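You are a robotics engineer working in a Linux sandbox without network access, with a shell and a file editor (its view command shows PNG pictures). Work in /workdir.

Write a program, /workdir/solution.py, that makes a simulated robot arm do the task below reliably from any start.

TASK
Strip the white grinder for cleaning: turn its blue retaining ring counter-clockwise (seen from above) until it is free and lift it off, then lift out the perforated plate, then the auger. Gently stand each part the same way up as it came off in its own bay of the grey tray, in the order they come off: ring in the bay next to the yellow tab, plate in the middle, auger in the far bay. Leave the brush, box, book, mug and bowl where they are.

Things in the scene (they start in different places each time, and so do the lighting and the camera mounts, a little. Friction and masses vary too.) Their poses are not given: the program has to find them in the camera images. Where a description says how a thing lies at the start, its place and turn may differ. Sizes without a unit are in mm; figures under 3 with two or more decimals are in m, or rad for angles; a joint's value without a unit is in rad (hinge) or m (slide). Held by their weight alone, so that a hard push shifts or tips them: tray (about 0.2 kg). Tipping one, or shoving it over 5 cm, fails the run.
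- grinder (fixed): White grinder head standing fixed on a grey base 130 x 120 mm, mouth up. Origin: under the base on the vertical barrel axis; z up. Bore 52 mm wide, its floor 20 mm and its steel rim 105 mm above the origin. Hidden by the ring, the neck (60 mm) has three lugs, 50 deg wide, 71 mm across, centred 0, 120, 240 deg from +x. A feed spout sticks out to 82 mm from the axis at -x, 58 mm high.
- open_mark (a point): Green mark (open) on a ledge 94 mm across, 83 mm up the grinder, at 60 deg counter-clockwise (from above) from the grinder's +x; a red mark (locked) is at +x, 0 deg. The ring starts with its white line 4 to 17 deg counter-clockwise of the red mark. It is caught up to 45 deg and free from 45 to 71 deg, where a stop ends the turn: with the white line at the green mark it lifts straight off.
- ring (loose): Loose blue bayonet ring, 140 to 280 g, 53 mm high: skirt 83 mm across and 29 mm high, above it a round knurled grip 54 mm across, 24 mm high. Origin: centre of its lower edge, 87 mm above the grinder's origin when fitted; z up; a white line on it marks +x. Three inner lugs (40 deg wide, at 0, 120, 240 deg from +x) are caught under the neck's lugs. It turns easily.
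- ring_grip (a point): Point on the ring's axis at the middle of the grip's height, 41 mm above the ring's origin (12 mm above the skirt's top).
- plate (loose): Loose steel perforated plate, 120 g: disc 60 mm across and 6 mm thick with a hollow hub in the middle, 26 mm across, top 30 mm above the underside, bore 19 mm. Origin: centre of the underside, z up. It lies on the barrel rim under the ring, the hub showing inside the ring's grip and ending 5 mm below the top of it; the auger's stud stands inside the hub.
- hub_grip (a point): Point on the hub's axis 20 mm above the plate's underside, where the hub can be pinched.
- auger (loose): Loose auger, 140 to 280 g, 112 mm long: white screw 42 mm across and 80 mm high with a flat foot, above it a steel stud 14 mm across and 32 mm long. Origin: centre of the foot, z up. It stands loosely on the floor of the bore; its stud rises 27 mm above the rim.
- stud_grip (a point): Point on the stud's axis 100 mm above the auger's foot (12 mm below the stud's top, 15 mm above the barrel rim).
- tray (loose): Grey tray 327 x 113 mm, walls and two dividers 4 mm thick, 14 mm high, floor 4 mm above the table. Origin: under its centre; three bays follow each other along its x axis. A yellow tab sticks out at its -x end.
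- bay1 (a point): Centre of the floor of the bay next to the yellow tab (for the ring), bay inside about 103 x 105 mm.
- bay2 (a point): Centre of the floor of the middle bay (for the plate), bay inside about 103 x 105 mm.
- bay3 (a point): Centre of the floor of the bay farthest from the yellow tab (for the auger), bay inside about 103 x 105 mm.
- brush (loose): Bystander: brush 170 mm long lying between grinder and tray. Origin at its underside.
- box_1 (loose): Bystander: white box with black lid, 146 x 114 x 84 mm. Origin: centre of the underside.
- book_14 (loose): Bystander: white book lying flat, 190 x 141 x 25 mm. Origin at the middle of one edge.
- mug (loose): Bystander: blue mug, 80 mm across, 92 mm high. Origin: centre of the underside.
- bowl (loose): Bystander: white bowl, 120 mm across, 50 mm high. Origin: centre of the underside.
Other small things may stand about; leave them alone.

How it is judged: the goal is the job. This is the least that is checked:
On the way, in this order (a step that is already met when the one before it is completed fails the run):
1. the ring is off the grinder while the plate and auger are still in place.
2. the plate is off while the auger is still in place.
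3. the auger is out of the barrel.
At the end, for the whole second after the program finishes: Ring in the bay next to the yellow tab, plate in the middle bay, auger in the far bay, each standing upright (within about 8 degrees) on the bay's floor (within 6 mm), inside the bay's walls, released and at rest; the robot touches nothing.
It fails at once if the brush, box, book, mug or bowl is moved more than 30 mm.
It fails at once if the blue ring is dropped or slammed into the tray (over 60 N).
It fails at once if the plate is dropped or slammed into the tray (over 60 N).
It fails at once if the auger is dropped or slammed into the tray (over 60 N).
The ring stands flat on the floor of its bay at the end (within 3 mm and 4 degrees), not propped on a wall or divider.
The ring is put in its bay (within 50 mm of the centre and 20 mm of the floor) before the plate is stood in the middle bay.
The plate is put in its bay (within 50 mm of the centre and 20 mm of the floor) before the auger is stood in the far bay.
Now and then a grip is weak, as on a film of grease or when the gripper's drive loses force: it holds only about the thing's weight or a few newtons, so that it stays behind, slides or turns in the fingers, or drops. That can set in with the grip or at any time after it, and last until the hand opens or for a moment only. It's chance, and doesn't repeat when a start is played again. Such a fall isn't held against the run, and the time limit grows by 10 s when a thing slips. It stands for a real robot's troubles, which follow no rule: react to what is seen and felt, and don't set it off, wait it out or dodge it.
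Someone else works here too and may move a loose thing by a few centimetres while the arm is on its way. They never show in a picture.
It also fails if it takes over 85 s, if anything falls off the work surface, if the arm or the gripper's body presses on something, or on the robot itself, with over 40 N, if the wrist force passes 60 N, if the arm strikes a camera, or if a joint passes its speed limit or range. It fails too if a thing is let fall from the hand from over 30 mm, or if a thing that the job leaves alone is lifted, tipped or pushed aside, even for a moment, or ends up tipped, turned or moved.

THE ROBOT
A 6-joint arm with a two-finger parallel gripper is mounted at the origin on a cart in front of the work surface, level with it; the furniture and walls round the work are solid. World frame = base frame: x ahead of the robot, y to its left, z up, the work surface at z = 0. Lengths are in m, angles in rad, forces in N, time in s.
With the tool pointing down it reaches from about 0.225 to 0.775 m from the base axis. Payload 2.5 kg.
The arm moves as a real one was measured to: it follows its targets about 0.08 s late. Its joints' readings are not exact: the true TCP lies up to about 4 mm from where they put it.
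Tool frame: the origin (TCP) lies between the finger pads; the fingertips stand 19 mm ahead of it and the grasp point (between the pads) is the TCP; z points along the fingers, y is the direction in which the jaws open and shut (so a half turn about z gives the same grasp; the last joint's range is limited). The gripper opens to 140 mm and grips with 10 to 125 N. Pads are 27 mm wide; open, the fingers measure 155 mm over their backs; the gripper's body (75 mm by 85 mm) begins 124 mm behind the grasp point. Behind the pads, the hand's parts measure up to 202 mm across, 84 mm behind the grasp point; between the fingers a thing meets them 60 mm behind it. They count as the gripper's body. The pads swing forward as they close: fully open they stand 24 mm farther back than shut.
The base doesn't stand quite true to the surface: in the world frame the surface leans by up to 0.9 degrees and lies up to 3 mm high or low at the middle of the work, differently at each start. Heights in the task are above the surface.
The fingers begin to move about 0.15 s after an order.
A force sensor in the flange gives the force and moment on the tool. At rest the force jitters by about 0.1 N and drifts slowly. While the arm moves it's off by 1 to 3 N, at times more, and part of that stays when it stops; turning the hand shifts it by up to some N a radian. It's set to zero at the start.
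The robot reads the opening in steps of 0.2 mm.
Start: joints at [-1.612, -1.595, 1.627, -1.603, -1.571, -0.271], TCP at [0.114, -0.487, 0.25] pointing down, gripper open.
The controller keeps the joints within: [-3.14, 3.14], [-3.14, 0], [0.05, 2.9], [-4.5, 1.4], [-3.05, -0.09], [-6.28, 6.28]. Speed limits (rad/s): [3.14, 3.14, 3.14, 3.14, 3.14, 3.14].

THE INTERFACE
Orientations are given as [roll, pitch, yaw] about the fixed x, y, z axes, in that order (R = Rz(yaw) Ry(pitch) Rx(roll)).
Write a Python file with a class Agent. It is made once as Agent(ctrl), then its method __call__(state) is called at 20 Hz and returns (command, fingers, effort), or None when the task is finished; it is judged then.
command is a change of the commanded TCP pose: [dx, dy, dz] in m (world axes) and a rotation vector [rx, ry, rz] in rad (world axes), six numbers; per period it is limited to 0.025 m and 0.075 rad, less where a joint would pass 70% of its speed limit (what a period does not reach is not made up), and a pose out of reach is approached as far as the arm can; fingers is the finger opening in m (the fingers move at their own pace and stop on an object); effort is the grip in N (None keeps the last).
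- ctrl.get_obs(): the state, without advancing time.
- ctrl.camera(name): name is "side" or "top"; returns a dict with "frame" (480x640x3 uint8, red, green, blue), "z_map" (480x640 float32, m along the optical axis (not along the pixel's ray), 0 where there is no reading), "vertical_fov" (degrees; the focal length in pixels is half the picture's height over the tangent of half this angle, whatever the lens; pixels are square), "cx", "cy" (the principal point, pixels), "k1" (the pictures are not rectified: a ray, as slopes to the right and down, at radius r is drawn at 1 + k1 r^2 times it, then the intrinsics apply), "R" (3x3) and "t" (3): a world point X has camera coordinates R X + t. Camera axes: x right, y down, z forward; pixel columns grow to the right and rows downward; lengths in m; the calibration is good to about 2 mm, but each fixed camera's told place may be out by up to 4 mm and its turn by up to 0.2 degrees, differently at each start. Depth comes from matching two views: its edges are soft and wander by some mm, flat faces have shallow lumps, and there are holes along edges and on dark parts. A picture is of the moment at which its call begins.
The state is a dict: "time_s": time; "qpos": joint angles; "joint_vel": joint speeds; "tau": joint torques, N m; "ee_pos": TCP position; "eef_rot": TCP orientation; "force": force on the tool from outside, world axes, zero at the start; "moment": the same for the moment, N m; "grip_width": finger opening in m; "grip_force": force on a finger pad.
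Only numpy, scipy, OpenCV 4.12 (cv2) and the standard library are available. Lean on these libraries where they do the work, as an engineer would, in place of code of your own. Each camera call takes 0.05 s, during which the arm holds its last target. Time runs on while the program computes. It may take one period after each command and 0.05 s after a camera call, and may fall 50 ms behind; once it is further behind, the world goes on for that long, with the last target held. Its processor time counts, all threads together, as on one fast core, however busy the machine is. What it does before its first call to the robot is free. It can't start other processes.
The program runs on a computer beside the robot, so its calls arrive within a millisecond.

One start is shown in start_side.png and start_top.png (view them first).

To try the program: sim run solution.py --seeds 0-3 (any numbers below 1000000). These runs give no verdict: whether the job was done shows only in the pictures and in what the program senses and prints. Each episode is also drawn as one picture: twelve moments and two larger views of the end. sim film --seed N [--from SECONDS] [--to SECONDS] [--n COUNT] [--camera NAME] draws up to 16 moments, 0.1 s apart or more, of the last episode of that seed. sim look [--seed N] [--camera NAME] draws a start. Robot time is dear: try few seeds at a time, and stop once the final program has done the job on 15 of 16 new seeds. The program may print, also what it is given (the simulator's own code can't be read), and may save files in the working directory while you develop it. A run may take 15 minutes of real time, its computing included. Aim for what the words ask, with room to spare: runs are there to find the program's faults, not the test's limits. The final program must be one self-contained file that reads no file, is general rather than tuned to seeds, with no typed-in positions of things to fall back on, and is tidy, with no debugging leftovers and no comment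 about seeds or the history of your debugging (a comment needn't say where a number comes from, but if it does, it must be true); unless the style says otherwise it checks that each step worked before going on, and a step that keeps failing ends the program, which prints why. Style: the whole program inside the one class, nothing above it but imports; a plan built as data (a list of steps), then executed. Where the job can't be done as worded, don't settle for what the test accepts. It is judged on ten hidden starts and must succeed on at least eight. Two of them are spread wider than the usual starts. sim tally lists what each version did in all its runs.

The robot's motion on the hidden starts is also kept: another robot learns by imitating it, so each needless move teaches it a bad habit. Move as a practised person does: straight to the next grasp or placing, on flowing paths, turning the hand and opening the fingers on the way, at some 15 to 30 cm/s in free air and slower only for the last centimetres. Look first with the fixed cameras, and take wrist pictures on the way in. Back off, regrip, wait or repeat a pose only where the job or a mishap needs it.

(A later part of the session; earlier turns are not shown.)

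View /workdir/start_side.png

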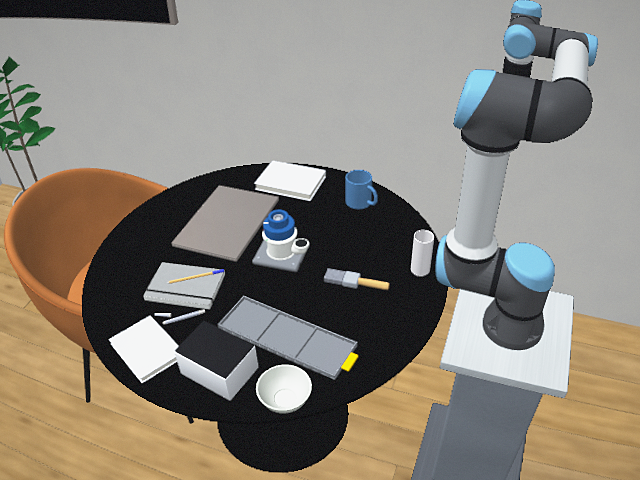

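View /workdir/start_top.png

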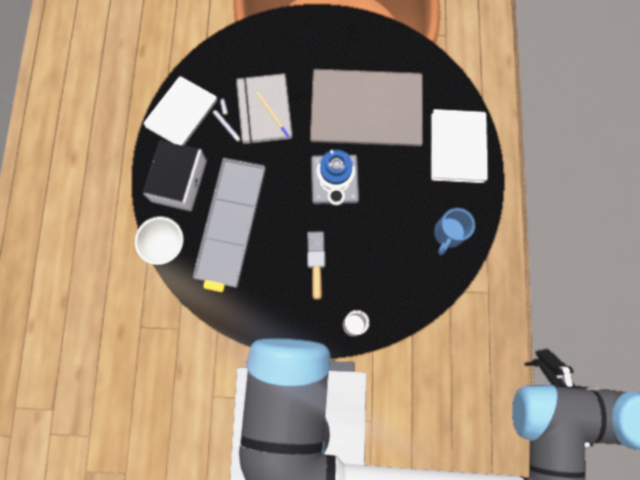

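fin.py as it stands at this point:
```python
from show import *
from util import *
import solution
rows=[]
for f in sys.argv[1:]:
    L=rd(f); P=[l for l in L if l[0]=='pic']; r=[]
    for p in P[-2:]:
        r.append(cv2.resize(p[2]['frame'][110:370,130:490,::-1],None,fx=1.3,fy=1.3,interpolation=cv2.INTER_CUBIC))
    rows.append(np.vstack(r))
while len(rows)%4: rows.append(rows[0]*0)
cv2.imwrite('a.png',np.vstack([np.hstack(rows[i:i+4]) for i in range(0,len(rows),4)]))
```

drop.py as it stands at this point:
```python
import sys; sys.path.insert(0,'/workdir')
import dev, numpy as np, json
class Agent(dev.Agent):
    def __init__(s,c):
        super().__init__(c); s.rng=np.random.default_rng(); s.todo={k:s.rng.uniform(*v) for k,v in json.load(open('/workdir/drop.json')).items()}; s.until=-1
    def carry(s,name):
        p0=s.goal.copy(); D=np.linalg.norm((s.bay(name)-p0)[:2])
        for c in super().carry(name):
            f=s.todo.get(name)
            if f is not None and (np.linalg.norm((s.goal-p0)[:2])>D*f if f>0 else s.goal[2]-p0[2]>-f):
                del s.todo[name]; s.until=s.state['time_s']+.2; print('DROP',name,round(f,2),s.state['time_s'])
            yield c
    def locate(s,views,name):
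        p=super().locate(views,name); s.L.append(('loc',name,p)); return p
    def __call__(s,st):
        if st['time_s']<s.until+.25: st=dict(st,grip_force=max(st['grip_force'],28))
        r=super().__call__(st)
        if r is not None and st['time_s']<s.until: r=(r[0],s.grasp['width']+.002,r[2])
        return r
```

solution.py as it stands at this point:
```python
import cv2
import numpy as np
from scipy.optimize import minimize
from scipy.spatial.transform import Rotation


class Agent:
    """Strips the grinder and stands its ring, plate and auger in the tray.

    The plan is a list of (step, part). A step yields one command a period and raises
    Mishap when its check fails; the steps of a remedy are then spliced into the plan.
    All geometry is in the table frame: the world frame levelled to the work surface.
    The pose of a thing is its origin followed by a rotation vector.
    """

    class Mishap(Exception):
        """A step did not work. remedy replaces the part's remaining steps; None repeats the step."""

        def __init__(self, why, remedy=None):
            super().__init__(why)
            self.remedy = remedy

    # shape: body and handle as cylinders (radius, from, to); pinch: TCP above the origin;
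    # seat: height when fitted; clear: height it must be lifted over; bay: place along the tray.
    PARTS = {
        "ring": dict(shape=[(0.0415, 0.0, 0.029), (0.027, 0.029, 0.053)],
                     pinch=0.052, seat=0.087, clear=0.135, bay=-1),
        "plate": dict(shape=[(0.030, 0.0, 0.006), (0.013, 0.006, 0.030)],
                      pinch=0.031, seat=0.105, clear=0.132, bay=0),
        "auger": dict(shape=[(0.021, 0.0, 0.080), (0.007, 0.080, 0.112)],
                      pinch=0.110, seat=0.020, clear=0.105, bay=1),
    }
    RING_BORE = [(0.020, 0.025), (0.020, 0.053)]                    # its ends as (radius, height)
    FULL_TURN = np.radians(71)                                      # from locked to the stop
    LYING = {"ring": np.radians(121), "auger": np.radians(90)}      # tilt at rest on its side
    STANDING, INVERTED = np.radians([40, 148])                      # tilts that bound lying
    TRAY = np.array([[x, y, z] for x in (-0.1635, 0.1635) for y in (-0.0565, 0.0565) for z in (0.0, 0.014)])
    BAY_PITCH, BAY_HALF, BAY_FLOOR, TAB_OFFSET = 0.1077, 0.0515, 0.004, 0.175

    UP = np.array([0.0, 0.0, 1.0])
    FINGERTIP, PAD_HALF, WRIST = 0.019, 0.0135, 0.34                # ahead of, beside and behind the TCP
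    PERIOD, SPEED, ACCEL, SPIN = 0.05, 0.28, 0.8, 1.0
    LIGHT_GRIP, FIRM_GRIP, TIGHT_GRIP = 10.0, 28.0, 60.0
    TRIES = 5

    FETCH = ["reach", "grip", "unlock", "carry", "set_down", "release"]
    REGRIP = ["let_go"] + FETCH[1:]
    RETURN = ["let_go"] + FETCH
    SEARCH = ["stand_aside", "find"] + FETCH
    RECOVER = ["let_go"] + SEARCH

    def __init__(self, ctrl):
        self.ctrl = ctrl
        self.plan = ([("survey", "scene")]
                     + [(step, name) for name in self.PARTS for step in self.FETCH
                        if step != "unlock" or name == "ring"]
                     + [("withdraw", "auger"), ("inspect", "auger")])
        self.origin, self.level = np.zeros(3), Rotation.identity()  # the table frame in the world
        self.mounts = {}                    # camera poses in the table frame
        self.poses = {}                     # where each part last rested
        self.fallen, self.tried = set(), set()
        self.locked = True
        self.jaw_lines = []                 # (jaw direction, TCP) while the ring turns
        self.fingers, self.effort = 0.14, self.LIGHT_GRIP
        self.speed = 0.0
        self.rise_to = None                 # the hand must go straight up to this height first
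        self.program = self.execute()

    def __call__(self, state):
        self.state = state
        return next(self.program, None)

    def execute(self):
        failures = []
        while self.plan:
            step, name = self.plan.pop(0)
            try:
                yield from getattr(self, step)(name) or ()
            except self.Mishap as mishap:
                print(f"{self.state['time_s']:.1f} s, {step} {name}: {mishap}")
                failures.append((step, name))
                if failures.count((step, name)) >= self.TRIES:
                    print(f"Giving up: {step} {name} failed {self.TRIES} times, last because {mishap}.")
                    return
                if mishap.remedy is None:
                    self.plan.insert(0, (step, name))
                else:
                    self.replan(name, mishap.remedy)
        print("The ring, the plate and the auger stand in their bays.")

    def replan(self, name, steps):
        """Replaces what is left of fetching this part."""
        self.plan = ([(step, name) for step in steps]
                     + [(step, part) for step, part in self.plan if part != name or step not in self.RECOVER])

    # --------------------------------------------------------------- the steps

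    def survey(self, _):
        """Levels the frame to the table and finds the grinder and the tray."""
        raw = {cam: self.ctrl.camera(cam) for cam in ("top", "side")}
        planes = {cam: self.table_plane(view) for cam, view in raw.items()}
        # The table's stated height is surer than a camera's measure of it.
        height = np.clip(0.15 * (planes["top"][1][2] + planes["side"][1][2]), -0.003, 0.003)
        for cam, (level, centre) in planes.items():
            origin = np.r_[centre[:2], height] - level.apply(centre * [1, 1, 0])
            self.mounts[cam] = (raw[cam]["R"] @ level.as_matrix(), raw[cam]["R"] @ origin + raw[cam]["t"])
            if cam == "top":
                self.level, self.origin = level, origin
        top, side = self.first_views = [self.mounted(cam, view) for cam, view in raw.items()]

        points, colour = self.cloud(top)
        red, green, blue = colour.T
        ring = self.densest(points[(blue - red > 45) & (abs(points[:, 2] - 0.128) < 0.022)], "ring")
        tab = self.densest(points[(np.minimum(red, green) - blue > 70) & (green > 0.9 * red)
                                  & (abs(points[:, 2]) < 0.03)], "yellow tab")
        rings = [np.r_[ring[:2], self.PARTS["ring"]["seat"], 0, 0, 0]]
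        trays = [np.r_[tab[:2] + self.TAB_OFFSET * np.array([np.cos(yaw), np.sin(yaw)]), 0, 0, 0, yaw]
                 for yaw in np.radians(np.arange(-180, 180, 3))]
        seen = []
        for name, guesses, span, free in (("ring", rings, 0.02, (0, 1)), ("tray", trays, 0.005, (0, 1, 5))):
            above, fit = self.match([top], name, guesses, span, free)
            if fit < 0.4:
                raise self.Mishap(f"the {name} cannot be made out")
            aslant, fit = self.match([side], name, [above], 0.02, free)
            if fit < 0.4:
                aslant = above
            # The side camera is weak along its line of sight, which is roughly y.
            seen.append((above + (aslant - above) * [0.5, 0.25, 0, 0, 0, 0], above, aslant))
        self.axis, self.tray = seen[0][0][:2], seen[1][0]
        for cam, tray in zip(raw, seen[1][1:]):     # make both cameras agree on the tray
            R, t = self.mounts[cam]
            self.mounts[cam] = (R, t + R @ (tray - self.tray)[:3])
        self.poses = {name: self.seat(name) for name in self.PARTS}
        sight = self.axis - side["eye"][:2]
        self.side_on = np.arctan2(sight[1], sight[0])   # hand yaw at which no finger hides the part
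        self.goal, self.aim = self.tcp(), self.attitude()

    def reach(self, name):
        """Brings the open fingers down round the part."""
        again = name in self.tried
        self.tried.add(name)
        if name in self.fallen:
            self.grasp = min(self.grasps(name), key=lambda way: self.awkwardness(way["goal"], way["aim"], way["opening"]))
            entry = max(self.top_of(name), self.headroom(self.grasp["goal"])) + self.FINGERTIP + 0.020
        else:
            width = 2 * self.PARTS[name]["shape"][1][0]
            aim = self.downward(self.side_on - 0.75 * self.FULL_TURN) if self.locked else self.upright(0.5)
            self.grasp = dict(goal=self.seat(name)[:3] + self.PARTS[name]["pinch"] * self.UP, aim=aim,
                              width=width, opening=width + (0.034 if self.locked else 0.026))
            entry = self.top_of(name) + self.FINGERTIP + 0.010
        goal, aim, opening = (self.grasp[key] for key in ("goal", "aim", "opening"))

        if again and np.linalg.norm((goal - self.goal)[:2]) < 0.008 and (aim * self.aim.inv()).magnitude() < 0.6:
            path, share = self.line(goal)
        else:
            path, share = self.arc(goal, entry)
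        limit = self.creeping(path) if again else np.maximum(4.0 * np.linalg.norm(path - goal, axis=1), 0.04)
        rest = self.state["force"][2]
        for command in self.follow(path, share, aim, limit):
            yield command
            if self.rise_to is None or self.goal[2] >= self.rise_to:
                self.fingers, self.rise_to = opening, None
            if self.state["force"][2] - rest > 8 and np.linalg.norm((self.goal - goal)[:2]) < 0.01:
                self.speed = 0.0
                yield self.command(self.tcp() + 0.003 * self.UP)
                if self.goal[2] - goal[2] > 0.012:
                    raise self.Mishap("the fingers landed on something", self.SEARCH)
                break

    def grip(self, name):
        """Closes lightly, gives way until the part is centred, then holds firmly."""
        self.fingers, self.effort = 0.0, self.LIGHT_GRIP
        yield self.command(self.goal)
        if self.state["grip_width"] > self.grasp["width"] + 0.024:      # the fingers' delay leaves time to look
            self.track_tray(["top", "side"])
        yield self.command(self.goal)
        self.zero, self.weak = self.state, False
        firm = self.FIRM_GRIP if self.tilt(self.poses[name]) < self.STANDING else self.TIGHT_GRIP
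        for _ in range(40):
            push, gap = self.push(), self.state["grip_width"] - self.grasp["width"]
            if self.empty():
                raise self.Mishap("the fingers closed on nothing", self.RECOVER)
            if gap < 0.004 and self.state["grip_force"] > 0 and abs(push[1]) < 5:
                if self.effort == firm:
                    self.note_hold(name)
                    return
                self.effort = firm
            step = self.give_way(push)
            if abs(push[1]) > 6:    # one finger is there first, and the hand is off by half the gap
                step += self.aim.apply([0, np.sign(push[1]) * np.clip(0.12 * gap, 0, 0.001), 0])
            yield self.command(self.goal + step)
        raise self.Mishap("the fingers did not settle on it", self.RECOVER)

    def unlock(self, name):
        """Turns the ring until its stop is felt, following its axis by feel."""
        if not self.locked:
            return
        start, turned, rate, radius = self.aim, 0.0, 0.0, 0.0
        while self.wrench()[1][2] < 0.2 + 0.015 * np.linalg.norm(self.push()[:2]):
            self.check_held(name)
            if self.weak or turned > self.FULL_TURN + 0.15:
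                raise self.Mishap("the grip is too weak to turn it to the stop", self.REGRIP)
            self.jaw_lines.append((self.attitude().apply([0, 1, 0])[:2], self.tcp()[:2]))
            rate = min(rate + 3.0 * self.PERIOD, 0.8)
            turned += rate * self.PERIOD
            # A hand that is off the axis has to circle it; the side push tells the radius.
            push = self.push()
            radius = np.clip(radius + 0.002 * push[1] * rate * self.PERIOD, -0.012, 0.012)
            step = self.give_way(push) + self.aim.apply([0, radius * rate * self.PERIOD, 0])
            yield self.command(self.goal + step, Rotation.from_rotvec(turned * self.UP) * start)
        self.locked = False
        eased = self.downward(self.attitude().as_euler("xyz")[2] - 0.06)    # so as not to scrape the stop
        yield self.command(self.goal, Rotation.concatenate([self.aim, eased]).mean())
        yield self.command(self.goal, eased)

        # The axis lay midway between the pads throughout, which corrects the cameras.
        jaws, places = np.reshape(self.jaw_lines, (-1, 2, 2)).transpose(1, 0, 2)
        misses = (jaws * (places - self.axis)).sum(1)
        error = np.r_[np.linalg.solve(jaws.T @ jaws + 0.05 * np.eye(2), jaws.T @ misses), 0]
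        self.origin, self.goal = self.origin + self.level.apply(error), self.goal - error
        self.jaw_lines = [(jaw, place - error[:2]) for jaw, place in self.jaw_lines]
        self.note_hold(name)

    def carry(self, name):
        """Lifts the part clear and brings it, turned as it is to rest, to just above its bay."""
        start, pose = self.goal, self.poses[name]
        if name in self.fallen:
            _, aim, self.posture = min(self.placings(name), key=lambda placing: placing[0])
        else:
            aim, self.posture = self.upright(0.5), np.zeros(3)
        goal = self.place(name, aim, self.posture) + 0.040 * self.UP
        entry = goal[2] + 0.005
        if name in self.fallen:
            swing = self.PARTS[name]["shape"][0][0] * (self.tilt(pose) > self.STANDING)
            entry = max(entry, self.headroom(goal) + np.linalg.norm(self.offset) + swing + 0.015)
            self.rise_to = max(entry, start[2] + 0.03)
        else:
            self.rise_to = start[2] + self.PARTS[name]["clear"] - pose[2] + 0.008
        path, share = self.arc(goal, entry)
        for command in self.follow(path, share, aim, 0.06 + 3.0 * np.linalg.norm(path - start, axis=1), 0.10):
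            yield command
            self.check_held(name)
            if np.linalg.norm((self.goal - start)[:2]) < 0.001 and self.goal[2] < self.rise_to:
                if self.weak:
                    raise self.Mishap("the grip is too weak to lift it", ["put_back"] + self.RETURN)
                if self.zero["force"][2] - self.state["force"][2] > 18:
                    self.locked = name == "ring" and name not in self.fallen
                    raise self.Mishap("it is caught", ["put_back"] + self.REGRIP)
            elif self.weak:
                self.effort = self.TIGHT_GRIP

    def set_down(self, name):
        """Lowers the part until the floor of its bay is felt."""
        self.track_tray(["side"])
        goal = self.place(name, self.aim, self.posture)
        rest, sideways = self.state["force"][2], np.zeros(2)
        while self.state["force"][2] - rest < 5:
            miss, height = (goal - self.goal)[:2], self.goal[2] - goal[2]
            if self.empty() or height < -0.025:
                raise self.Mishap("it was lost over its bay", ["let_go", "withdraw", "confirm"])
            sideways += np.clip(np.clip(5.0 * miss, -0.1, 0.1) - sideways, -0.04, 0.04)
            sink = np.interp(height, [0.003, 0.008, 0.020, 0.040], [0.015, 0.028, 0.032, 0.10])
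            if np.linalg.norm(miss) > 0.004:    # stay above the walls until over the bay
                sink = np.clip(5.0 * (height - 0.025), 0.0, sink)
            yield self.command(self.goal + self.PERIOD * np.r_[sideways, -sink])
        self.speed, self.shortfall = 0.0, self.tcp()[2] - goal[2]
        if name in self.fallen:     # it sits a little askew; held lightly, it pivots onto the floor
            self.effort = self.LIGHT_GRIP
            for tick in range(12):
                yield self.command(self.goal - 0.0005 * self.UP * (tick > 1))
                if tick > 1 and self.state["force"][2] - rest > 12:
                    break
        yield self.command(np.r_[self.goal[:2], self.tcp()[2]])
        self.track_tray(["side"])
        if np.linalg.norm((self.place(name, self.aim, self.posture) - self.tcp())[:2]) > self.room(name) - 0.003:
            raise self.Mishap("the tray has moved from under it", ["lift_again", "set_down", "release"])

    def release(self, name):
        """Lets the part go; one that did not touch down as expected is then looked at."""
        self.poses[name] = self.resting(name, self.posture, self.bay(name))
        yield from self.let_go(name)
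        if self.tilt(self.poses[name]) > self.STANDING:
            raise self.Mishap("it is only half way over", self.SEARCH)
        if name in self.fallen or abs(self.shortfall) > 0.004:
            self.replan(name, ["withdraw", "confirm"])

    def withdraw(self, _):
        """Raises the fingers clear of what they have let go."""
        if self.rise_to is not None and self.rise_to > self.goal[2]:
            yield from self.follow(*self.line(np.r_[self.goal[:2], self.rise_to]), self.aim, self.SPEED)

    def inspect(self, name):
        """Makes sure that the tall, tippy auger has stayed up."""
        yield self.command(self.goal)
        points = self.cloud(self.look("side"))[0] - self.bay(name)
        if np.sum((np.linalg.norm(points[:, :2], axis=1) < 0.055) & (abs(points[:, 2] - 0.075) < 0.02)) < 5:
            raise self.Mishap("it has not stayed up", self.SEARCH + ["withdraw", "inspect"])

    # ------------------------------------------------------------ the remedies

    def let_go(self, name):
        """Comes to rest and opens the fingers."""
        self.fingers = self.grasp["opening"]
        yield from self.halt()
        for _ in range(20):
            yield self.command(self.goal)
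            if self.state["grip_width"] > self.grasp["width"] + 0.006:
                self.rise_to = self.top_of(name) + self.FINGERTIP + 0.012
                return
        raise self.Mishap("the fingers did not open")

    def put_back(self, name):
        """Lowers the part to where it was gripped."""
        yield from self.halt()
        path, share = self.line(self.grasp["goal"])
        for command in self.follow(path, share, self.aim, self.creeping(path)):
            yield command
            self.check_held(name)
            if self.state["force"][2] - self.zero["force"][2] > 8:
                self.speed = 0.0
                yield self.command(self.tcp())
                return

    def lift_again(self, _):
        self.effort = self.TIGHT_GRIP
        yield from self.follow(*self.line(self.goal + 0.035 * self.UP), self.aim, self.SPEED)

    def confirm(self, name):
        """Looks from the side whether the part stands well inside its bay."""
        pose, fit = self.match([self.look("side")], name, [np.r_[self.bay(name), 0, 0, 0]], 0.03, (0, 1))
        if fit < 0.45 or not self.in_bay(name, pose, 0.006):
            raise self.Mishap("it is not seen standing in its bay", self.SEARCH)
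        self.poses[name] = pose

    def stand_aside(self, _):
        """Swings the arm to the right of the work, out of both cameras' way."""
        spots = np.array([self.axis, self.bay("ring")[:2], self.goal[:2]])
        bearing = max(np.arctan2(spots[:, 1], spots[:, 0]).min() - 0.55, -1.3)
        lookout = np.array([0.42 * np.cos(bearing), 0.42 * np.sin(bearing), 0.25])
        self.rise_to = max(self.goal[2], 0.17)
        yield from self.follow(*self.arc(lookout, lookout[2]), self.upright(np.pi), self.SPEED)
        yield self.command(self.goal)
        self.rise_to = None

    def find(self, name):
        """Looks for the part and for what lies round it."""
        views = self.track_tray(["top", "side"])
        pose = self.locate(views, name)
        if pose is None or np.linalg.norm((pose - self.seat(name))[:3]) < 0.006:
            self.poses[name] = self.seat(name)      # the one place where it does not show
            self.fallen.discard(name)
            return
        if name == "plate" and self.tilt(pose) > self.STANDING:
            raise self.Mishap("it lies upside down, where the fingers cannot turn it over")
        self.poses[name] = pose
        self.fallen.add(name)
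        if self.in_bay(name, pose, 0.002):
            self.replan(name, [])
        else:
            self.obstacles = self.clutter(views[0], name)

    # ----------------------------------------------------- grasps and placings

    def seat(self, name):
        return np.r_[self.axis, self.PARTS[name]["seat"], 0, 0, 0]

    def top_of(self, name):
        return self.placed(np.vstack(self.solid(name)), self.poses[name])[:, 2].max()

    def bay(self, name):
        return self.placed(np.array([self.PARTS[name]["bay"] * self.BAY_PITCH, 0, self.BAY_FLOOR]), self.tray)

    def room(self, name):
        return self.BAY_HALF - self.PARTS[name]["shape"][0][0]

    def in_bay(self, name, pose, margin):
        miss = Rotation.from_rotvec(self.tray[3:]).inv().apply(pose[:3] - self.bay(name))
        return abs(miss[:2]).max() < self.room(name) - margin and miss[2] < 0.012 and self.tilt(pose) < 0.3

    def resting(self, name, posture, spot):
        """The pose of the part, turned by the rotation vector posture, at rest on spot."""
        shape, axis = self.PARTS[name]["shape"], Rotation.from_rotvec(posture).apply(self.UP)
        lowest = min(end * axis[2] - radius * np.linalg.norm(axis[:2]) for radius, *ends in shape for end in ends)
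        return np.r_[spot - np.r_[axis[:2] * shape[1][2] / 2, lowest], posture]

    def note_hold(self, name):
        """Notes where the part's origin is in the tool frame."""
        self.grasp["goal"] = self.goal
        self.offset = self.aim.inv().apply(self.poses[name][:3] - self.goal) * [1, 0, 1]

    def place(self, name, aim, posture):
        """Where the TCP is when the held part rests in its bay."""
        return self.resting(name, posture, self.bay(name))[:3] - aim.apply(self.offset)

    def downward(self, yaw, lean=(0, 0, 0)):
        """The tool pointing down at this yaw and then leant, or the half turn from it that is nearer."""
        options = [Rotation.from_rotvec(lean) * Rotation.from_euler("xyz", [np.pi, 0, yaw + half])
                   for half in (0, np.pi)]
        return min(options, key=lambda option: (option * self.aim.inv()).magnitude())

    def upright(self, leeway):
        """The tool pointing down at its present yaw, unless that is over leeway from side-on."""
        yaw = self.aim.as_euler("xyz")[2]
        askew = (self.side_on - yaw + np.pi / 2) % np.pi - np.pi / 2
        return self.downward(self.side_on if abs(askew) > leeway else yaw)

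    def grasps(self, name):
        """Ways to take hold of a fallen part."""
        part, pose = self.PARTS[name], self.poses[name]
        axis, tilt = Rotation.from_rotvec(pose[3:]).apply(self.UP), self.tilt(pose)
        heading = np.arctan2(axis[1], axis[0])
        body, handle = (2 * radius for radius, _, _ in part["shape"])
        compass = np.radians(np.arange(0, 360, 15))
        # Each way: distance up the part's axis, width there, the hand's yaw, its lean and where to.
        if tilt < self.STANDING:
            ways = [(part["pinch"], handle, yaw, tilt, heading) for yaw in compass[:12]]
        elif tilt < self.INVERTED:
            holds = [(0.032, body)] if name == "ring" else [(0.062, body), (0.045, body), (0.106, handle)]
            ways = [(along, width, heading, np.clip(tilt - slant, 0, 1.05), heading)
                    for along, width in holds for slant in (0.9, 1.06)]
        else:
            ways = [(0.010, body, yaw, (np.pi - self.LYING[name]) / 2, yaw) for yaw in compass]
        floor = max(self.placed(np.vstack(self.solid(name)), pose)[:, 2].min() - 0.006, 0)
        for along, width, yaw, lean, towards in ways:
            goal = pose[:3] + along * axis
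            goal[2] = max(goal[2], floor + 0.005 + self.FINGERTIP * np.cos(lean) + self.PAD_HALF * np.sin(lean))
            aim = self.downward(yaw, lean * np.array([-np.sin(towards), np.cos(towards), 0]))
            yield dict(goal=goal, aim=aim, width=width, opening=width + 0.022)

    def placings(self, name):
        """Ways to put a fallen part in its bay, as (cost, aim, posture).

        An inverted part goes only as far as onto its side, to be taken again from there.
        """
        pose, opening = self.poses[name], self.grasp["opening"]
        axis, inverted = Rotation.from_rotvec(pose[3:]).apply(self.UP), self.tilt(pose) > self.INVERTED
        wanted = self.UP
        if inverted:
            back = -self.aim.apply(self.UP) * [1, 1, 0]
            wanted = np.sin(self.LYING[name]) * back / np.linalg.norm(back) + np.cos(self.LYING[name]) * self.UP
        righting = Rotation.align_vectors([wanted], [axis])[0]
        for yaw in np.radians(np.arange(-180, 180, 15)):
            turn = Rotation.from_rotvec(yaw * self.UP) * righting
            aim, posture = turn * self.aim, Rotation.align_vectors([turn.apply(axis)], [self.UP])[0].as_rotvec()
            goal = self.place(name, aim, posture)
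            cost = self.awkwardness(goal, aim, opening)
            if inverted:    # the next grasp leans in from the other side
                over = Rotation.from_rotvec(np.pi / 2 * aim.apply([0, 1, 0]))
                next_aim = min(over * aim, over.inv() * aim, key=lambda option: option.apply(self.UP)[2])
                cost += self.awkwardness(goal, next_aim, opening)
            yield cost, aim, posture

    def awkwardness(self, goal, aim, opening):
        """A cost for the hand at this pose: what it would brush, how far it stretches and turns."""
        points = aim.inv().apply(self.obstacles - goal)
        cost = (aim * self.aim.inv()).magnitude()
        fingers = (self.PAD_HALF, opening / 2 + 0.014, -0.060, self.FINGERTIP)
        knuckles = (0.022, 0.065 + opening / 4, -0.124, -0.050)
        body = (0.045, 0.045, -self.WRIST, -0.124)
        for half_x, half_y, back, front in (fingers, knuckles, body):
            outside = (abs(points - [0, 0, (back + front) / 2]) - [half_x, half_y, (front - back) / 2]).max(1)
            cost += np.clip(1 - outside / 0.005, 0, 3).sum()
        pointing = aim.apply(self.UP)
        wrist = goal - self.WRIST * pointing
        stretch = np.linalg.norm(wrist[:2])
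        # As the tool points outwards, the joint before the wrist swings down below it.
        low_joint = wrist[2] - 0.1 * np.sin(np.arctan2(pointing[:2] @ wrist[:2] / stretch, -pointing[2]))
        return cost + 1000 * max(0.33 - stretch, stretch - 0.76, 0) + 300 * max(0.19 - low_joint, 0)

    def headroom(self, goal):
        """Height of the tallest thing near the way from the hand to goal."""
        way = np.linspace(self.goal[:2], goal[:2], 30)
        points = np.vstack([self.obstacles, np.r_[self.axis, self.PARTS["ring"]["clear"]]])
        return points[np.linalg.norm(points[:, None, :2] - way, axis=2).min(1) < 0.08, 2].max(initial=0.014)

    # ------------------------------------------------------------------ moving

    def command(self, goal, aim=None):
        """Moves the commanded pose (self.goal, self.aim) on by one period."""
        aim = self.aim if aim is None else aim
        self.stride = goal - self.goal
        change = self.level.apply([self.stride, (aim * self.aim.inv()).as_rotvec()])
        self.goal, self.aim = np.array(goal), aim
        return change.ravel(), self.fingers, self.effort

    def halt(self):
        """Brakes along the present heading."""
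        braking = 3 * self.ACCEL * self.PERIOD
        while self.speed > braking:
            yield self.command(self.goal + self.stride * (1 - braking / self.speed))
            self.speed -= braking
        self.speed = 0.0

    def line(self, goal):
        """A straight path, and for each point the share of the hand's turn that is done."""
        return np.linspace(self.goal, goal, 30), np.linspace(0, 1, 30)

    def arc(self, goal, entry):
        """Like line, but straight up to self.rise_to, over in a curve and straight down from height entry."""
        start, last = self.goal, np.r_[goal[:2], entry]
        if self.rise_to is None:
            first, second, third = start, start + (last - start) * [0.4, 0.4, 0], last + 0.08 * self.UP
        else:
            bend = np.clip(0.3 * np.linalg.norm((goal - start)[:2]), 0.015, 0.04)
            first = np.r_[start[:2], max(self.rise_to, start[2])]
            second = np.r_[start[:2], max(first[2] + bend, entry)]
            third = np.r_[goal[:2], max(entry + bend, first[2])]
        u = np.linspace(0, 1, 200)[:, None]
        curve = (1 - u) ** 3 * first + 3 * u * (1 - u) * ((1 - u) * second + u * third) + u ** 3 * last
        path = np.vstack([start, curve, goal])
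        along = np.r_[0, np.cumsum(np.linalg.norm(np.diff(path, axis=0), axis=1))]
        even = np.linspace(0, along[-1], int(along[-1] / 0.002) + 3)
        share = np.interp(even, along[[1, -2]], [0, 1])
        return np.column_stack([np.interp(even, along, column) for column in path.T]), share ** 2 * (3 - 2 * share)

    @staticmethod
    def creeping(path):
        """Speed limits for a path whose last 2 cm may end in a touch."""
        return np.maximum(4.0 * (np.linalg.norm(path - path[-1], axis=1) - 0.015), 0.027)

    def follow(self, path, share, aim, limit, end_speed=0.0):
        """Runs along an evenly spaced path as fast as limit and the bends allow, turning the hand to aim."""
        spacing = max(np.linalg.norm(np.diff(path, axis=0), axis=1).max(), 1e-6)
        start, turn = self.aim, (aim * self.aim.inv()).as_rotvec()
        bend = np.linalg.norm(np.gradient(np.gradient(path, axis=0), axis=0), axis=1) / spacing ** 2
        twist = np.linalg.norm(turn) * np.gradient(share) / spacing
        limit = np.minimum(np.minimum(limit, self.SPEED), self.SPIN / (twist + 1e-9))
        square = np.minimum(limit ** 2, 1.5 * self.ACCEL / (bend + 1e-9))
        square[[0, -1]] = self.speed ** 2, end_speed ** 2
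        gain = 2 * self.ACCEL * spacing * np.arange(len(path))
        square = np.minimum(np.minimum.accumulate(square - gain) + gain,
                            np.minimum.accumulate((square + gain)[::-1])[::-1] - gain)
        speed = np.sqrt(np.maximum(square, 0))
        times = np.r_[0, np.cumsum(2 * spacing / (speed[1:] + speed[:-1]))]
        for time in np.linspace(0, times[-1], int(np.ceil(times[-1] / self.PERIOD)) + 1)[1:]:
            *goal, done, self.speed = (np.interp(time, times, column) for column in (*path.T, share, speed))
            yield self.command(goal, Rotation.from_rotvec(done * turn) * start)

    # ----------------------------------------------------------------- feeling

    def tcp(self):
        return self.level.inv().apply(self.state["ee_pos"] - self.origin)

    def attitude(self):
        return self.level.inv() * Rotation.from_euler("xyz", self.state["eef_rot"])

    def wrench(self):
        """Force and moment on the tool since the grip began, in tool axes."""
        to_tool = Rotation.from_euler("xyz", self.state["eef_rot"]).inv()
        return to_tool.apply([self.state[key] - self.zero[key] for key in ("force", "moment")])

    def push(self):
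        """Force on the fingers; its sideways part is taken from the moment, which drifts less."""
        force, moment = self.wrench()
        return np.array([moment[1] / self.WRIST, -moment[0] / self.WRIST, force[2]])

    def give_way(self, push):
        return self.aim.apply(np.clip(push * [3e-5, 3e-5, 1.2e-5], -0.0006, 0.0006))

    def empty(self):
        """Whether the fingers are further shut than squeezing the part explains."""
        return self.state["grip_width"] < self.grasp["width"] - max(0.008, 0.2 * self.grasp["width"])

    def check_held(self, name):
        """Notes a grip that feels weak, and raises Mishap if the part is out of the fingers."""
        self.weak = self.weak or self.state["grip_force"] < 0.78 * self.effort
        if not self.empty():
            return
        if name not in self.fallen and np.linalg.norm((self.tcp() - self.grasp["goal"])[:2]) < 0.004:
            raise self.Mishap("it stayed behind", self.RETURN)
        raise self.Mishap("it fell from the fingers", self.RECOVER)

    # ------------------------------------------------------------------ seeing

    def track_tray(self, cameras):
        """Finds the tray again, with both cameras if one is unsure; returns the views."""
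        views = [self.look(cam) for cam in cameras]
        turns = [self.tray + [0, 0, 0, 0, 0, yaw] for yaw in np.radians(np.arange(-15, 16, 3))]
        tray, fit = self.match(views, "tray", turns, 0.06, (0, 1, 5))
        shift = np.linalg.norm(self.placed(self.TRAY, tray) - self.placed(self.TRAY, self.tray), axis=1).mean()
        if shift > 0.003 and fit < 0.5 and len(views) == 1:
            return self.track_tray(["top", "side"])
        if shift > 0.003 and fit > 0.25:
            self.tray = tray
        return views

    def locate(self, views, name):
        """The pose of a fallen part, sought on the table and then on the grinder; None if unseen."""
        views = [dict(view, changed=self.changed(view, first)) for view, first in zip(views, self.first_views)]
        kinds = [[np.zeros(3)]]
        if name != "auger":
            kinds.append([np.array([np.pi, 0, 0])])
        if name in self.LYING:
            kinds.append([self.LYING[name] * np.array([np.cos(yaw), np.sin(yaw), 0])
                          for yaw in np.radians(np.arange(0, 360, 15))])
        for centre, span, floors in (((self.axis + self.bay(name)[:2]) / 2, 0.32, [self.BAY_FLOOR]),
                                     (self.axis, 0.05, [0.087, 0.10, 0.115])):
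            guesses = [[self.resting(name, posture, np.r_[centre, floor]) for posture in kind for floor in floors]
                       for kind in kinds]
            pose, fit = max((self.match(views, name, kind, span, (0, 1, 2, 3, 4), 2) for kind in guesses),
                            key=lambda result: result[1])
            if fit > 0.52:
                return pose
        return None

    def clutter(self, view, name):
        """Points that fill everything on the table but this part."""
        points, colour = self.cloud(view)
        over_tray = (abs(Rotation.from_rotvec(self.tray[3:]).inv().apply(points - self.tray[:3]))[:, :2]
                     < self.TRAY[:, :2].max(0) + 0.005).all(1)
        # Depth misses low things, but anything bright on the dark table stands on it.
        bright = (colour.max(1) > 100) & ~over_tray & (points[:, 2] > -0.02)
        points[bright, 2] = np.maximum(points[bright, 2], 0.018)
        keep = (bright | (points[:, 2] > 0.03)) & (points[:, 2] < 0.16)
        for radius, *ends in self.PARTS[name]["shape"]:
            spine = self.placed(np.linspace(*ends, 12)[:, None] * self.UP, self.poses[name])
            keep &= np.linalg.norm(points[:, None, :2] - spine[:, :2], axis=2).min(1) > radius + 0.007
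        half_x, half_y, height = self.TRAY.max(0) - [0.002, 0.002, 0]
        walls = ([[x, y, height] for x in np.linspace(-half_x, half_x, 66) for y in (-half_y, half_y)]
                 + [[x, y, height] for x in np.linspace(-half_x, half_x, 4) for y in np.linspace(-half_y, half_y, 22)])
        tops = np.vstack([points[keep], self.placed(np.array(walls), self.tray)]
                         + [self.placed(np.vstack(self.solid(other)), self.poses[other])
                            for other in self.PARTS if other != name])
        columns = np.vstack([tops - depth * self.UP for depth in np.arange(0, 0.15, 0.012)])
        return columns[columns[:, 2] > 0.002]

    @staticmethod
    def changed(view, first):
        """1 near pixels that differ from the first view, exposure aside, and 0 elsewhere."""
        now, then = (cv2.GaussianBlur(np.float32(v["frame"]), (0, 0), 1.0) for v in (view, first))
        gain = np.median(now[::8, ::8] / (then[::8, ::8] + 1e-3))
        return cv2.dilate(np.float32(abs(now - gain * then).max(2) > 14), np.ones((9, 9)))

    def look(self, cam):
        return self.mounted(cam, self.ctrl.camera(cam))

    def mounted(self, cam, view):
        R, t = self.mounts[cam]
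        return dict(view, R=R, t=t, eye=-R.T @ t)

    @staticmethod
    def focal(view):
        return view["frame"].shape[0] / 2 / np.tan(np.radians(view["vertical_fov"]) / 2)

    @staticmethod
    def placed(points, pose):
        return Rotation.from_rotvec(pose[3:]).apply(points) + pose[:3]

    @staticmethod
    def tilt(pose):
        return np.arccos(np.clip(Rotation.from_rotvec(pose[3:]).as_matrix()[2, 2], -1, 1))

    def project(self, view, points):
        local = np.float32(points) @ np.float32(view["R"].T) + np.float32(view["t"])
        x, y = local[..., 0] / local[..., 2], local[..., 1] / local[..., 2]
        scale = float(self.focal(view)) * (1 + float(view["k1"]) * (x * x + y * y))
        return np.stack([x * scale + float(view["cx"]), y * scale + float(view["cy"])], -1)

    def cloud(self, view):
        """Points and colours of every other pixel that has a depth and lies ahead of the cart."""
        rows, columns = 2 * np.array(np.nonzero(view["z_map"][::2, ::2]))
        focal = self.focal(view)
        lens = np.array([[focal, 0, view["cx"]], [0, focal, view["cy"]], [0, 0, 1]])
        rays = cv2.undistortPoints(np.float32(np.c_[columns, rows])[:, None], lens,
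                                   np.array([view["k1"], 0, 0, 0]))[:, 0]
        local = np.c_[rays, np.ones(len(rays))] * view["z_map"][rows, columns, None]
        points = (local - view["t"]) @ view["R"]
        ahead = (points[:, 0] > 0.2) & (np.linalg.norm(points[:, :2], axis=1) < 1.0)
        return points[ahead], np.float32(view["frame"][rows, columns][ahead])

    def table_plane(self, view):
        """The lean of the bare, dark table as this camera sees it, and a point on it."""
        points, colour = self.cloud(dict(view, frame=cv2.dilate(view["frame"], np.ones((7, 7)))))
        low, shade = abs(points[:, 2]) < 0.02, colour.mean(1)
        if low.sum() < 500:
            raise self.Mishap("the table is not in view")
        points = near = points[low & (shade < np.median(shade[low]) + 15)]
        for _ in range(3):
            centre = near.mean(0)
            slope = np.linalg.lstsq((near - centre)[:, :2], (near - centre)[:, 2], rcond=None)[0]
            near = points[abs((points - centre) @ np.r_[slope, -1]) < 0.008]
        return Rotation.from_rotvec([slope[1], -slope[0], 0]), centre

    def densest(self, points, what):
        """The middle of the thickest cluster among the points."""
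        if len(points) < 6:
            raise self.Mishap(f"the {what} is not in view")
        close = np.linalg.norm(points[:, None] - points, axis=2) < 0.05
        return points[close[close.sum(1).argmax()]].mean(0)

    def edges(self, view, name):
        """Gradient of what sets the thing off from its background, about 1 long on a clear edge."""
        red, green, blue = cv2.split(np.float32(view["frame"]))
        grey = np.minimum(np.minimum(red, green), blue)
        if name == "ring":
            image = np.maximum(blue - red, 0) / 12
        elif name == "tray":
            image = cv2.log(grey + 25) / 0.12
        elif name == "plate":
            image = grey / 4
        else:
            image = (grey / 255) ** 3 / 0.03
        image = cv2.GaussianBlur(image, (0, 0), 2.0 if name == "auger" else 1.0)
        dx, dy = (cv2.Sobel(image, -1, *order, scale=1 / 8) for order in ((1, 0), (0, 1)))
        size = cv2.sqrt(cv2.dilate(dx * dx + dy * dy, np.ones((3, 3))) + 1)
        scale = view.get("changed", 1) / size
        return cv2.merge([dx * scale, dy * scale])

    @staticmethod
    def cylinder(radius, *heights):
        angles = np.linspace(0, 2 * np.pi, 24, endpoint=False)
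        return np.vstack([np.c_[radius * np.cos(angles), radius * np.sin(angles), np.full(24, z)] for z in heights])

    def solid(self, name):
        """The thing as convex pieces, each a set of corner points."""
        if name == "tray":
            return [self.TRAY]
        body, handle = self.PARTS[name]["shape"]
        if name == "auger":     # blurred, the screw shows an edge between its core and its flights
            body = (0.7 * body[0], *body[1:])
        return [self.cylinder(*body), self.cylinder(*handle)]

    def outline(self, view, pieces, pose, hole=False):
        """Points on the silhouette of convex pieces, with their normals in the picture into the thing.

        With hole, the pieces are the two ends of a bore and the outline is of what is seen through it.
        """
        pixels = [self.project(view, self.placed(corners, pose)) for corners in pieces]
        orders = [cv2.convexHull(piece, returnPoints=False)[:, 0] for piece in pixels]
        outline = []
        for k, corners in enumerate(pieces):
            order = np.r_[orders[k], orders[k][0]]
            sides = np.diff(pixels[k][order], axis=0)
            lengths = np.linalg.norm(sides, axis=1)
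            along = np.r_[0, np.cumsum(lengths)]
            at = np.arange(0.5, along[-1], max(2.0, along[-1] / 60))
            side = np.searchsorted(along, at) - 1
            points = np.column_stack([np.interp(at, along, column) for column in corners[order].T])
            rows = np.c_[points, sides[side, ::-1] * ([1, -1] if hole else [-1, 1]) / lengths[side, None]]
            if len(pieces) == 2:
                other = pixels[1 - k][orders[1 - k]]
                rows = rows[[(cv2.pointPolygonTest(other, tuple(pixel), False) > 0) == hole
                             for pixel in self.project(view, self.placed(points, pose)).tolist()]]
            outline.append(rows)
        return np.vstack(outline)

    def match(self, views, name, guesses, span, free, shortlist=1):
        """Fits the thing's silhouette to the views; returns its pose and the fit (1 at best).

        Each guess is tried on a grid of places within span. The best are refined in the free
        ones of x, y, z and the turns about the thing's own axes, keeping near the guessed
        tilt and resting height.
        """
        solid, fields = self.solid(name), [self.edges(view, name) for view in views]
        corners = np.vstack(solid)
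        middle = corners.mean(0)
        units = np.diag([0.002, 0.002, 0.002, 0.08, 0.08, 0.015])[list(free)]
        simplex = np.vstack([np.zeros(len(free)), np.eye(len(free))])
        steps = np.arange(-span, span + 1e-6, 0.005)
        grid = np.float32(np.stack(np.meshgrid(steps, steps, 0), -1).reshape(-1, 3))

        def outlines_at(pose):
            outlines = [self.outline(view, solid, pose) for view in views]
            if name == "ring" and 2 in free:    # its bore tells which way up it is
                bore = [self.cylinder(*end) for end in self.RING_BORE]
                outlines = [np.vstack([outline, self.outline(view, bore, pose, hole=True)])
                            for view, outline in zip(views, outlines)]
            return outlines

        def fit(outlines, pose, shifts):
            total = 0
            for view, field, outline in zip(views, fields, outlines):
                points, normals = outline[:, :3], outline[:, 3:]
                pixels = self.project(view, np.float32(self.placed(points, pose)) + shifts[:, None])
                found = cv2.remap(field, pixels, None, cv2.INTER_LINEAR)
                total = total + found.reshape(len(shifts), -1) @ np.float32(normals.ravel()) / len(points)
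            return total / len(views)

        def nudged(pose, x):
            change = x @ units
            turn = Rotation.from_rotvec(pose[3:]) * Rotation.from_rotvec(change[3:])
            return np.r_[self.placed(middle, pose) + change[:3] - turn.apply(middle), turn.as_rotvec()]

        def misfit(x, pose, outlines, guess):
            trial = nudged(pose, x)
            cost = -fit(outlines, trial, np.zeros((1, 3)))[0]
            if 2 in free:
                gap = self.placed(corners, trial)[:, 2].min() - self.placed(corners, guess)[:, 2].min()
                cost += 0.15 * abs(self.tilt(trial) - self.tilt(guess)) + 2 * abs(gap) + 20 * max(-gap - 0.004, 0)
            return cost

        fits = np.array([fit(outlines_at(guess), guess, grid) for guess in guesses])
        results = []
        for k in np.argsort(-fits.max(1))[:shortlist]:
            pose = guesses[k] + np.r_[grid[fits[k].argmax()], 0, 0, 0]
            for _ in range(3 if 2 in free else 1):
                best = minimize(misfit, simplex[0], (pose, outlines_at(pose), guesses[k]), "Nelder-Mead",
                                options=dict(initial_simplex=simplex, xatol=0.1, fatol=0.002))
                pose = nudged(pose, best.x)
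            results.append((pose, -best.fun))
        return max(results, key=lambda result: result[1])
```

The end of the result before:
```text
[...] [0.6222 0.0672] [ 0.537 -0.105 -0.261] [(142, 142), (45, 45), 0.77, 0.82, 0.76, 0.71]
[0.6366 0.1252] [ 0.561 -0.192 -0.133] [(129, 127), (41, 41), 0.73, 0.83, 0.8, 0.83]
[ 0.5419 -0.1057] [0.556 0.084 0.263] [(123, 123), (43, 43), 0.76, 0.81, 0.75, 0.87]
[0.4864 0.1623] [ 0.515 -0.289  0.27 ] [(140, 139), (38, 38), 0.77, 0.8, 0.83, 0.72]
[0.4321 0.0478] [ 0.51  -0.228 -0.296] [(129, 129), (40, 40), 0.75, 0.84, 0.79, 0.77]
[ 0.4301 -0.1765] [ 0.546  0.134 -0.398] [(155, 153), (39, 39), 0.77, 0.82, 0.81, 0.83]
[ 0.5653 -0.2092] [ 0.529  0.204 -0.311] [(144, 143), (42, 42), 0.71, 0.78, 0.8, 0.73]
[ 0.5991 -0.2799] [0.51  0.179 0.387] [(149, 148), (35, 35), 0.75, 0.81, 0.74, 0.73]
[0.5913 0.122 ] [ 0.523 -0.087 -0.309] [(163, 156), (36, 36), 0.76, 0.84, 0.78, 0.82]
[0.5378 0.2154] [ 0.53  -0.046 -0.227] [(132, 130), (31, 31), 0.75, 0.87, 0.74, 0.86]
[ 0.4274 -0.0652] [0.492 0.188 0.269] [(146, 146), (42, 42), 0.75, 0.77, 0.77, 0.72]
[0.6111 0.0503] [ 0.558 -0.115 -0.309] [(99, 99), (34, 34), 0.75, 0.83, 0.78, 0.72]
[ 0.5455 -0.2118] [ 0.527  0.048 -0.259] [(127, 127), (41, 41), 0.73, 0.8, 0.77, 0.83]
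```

```bash
cd /workdir; python3 - <<'E'
s=open('solution.py').read()
def rep(a,b):
    global s
    assert s.count(a)==1,(s.count(a),a)
    s=s.replace(a,b)
rep('''        self.poses[name] = self.resting(name, self.posture, self.bay(name))
        yield from self.let_go(name)''','''        yield from self.let_go(name)''')
rep('''        self.track_tray(["side"])
        goal = self.place(name, self.aim, self.posture)
''','''        self.track_tray(["side"])
        self.poses[name] = self.resting(name, self.posture, self.bay(name))
        goal = self.place(name, self.aim, self.posture)
''')
rep("# where each part last rested","# where each part rests when it is not held")
rep('''            self.grasp = min(self.grasps(name), key=lambda way: self.awkwardness(way["goal"], way["aim"], way["opening"]))''','''            self.grasp = min(self.grasps(name),
                             key=lambda way: self.awkwardness(way["goal"], way["aim"], way["opening"]))''')
rep('''        seen = []
''','''        seen = {}
''')
rep('''            seen.append((above + (aslant - above) * [0.5, 0.25, 0, 0, 0, 0], above, aslant))
        self.axis, self.tray = seen[0][0][:2], seen[1][0]
        for cam, tray in zip(raw, seen[1][1:]):     # make both cameras agree on the tray
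            R, t = self.mounts[cam]
            self.mounts[cam] = (R, t + R @ (tray - self.tray)[:3])''','''            seen[name] = dict(top=above, side=aslant, both=above + (aslant - above) * [0.5, 0.25, 0, 0, 0, 0])
        self.axis, self.tray = seen["ring"]["both"][:2], seen["tray"]["both"]
        for cam, (R, t) in self.mounts.items():     # make both cameras agree on the tray
            self.mounts[cam] = (R, t + R @ (seen["tray"][cam] - self.tray)[:3])''')
s=s.rstrip()+'\n'
open('solution.py','w').write(s)
E
echo '{"ring":[-0.012,-0.004],"plate":[0.3,0.7],"auger":[0.3,0.95]}' > drop.json
sed -i "s/s.until=s.state\['time_s'\]+.2;/s.until=s.state['time_s']+.12;/; s/s.until+.25/s.until+.3/" drop.py
sim run drop.py --seeds 40-41; python3 fin.py $(ls -t log/r_* | head -2)
```

View /workdir/a.png

```text
seed 40: ran (43.85 s, 1.75 s of it while the program computed)
  peaks (forces smoothed over 0.04 s; joint_speed as a share of its limit): {'wrist_N': 11.24, 'joint_speed': 0.38}
  printed:
    log/r_1799219556_2182.pkl
    DROP ring -0.0 5.1167
    5.5 s, carry ring: it stayed behind
    DROP plate 0.59 14.7167
    15.1 s, carry plate: it fell from the fingers
    21.3 s, grip plate: the fingers closed on nothing
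    26.6 s, grip plate: the fingers closed on nothing
    31.9 s, grip plate: the fingers closed on nothing
    37.2 s, grip plate: the fingers closed on nothing
    42.5 s, grip plate: the fingers closed on nothing
    Giving up: grip plate failed 5 times, last because the fingers closed on nothing.
seed 41: ran (53.69 s, 1.64 s of it while the program computed)
  peaks (forces smoothed over 0.04 s; joint_speed as a share of its limit): {'wrist_N': 14.29, 'joint_speed': 0.38}; upsets: ['tray was moved 15 mm at 1.8 s']
  printed:
    log/r_1799219556_2181.pkl
    DROP ring -0.01 5.6667
    6.1 s, carry ring: it stayed behind
    DROP plate 0.64 15.9667
    16.4 s, carry plate: it fell from the fingers
    23.1 s, grip plate: the fingers closed on nothing
    30.4 s, grip plate: the fingers closed on nothing
    37.7 s, grip plate: the fingers closed on nothing
    45.0 s, grip plate: the fingers closed on nothing
    52.3 s, grip plate: the fingers closed on nothing
    Giving up: grip plate failed 5 times, last because the fingers closed on nothing.
seed 40 drawn, picture: /workdir/pics/film_31_40.png
seed 41 drawn, picture: /workdir/pics/film_31_41.png
2 run
```

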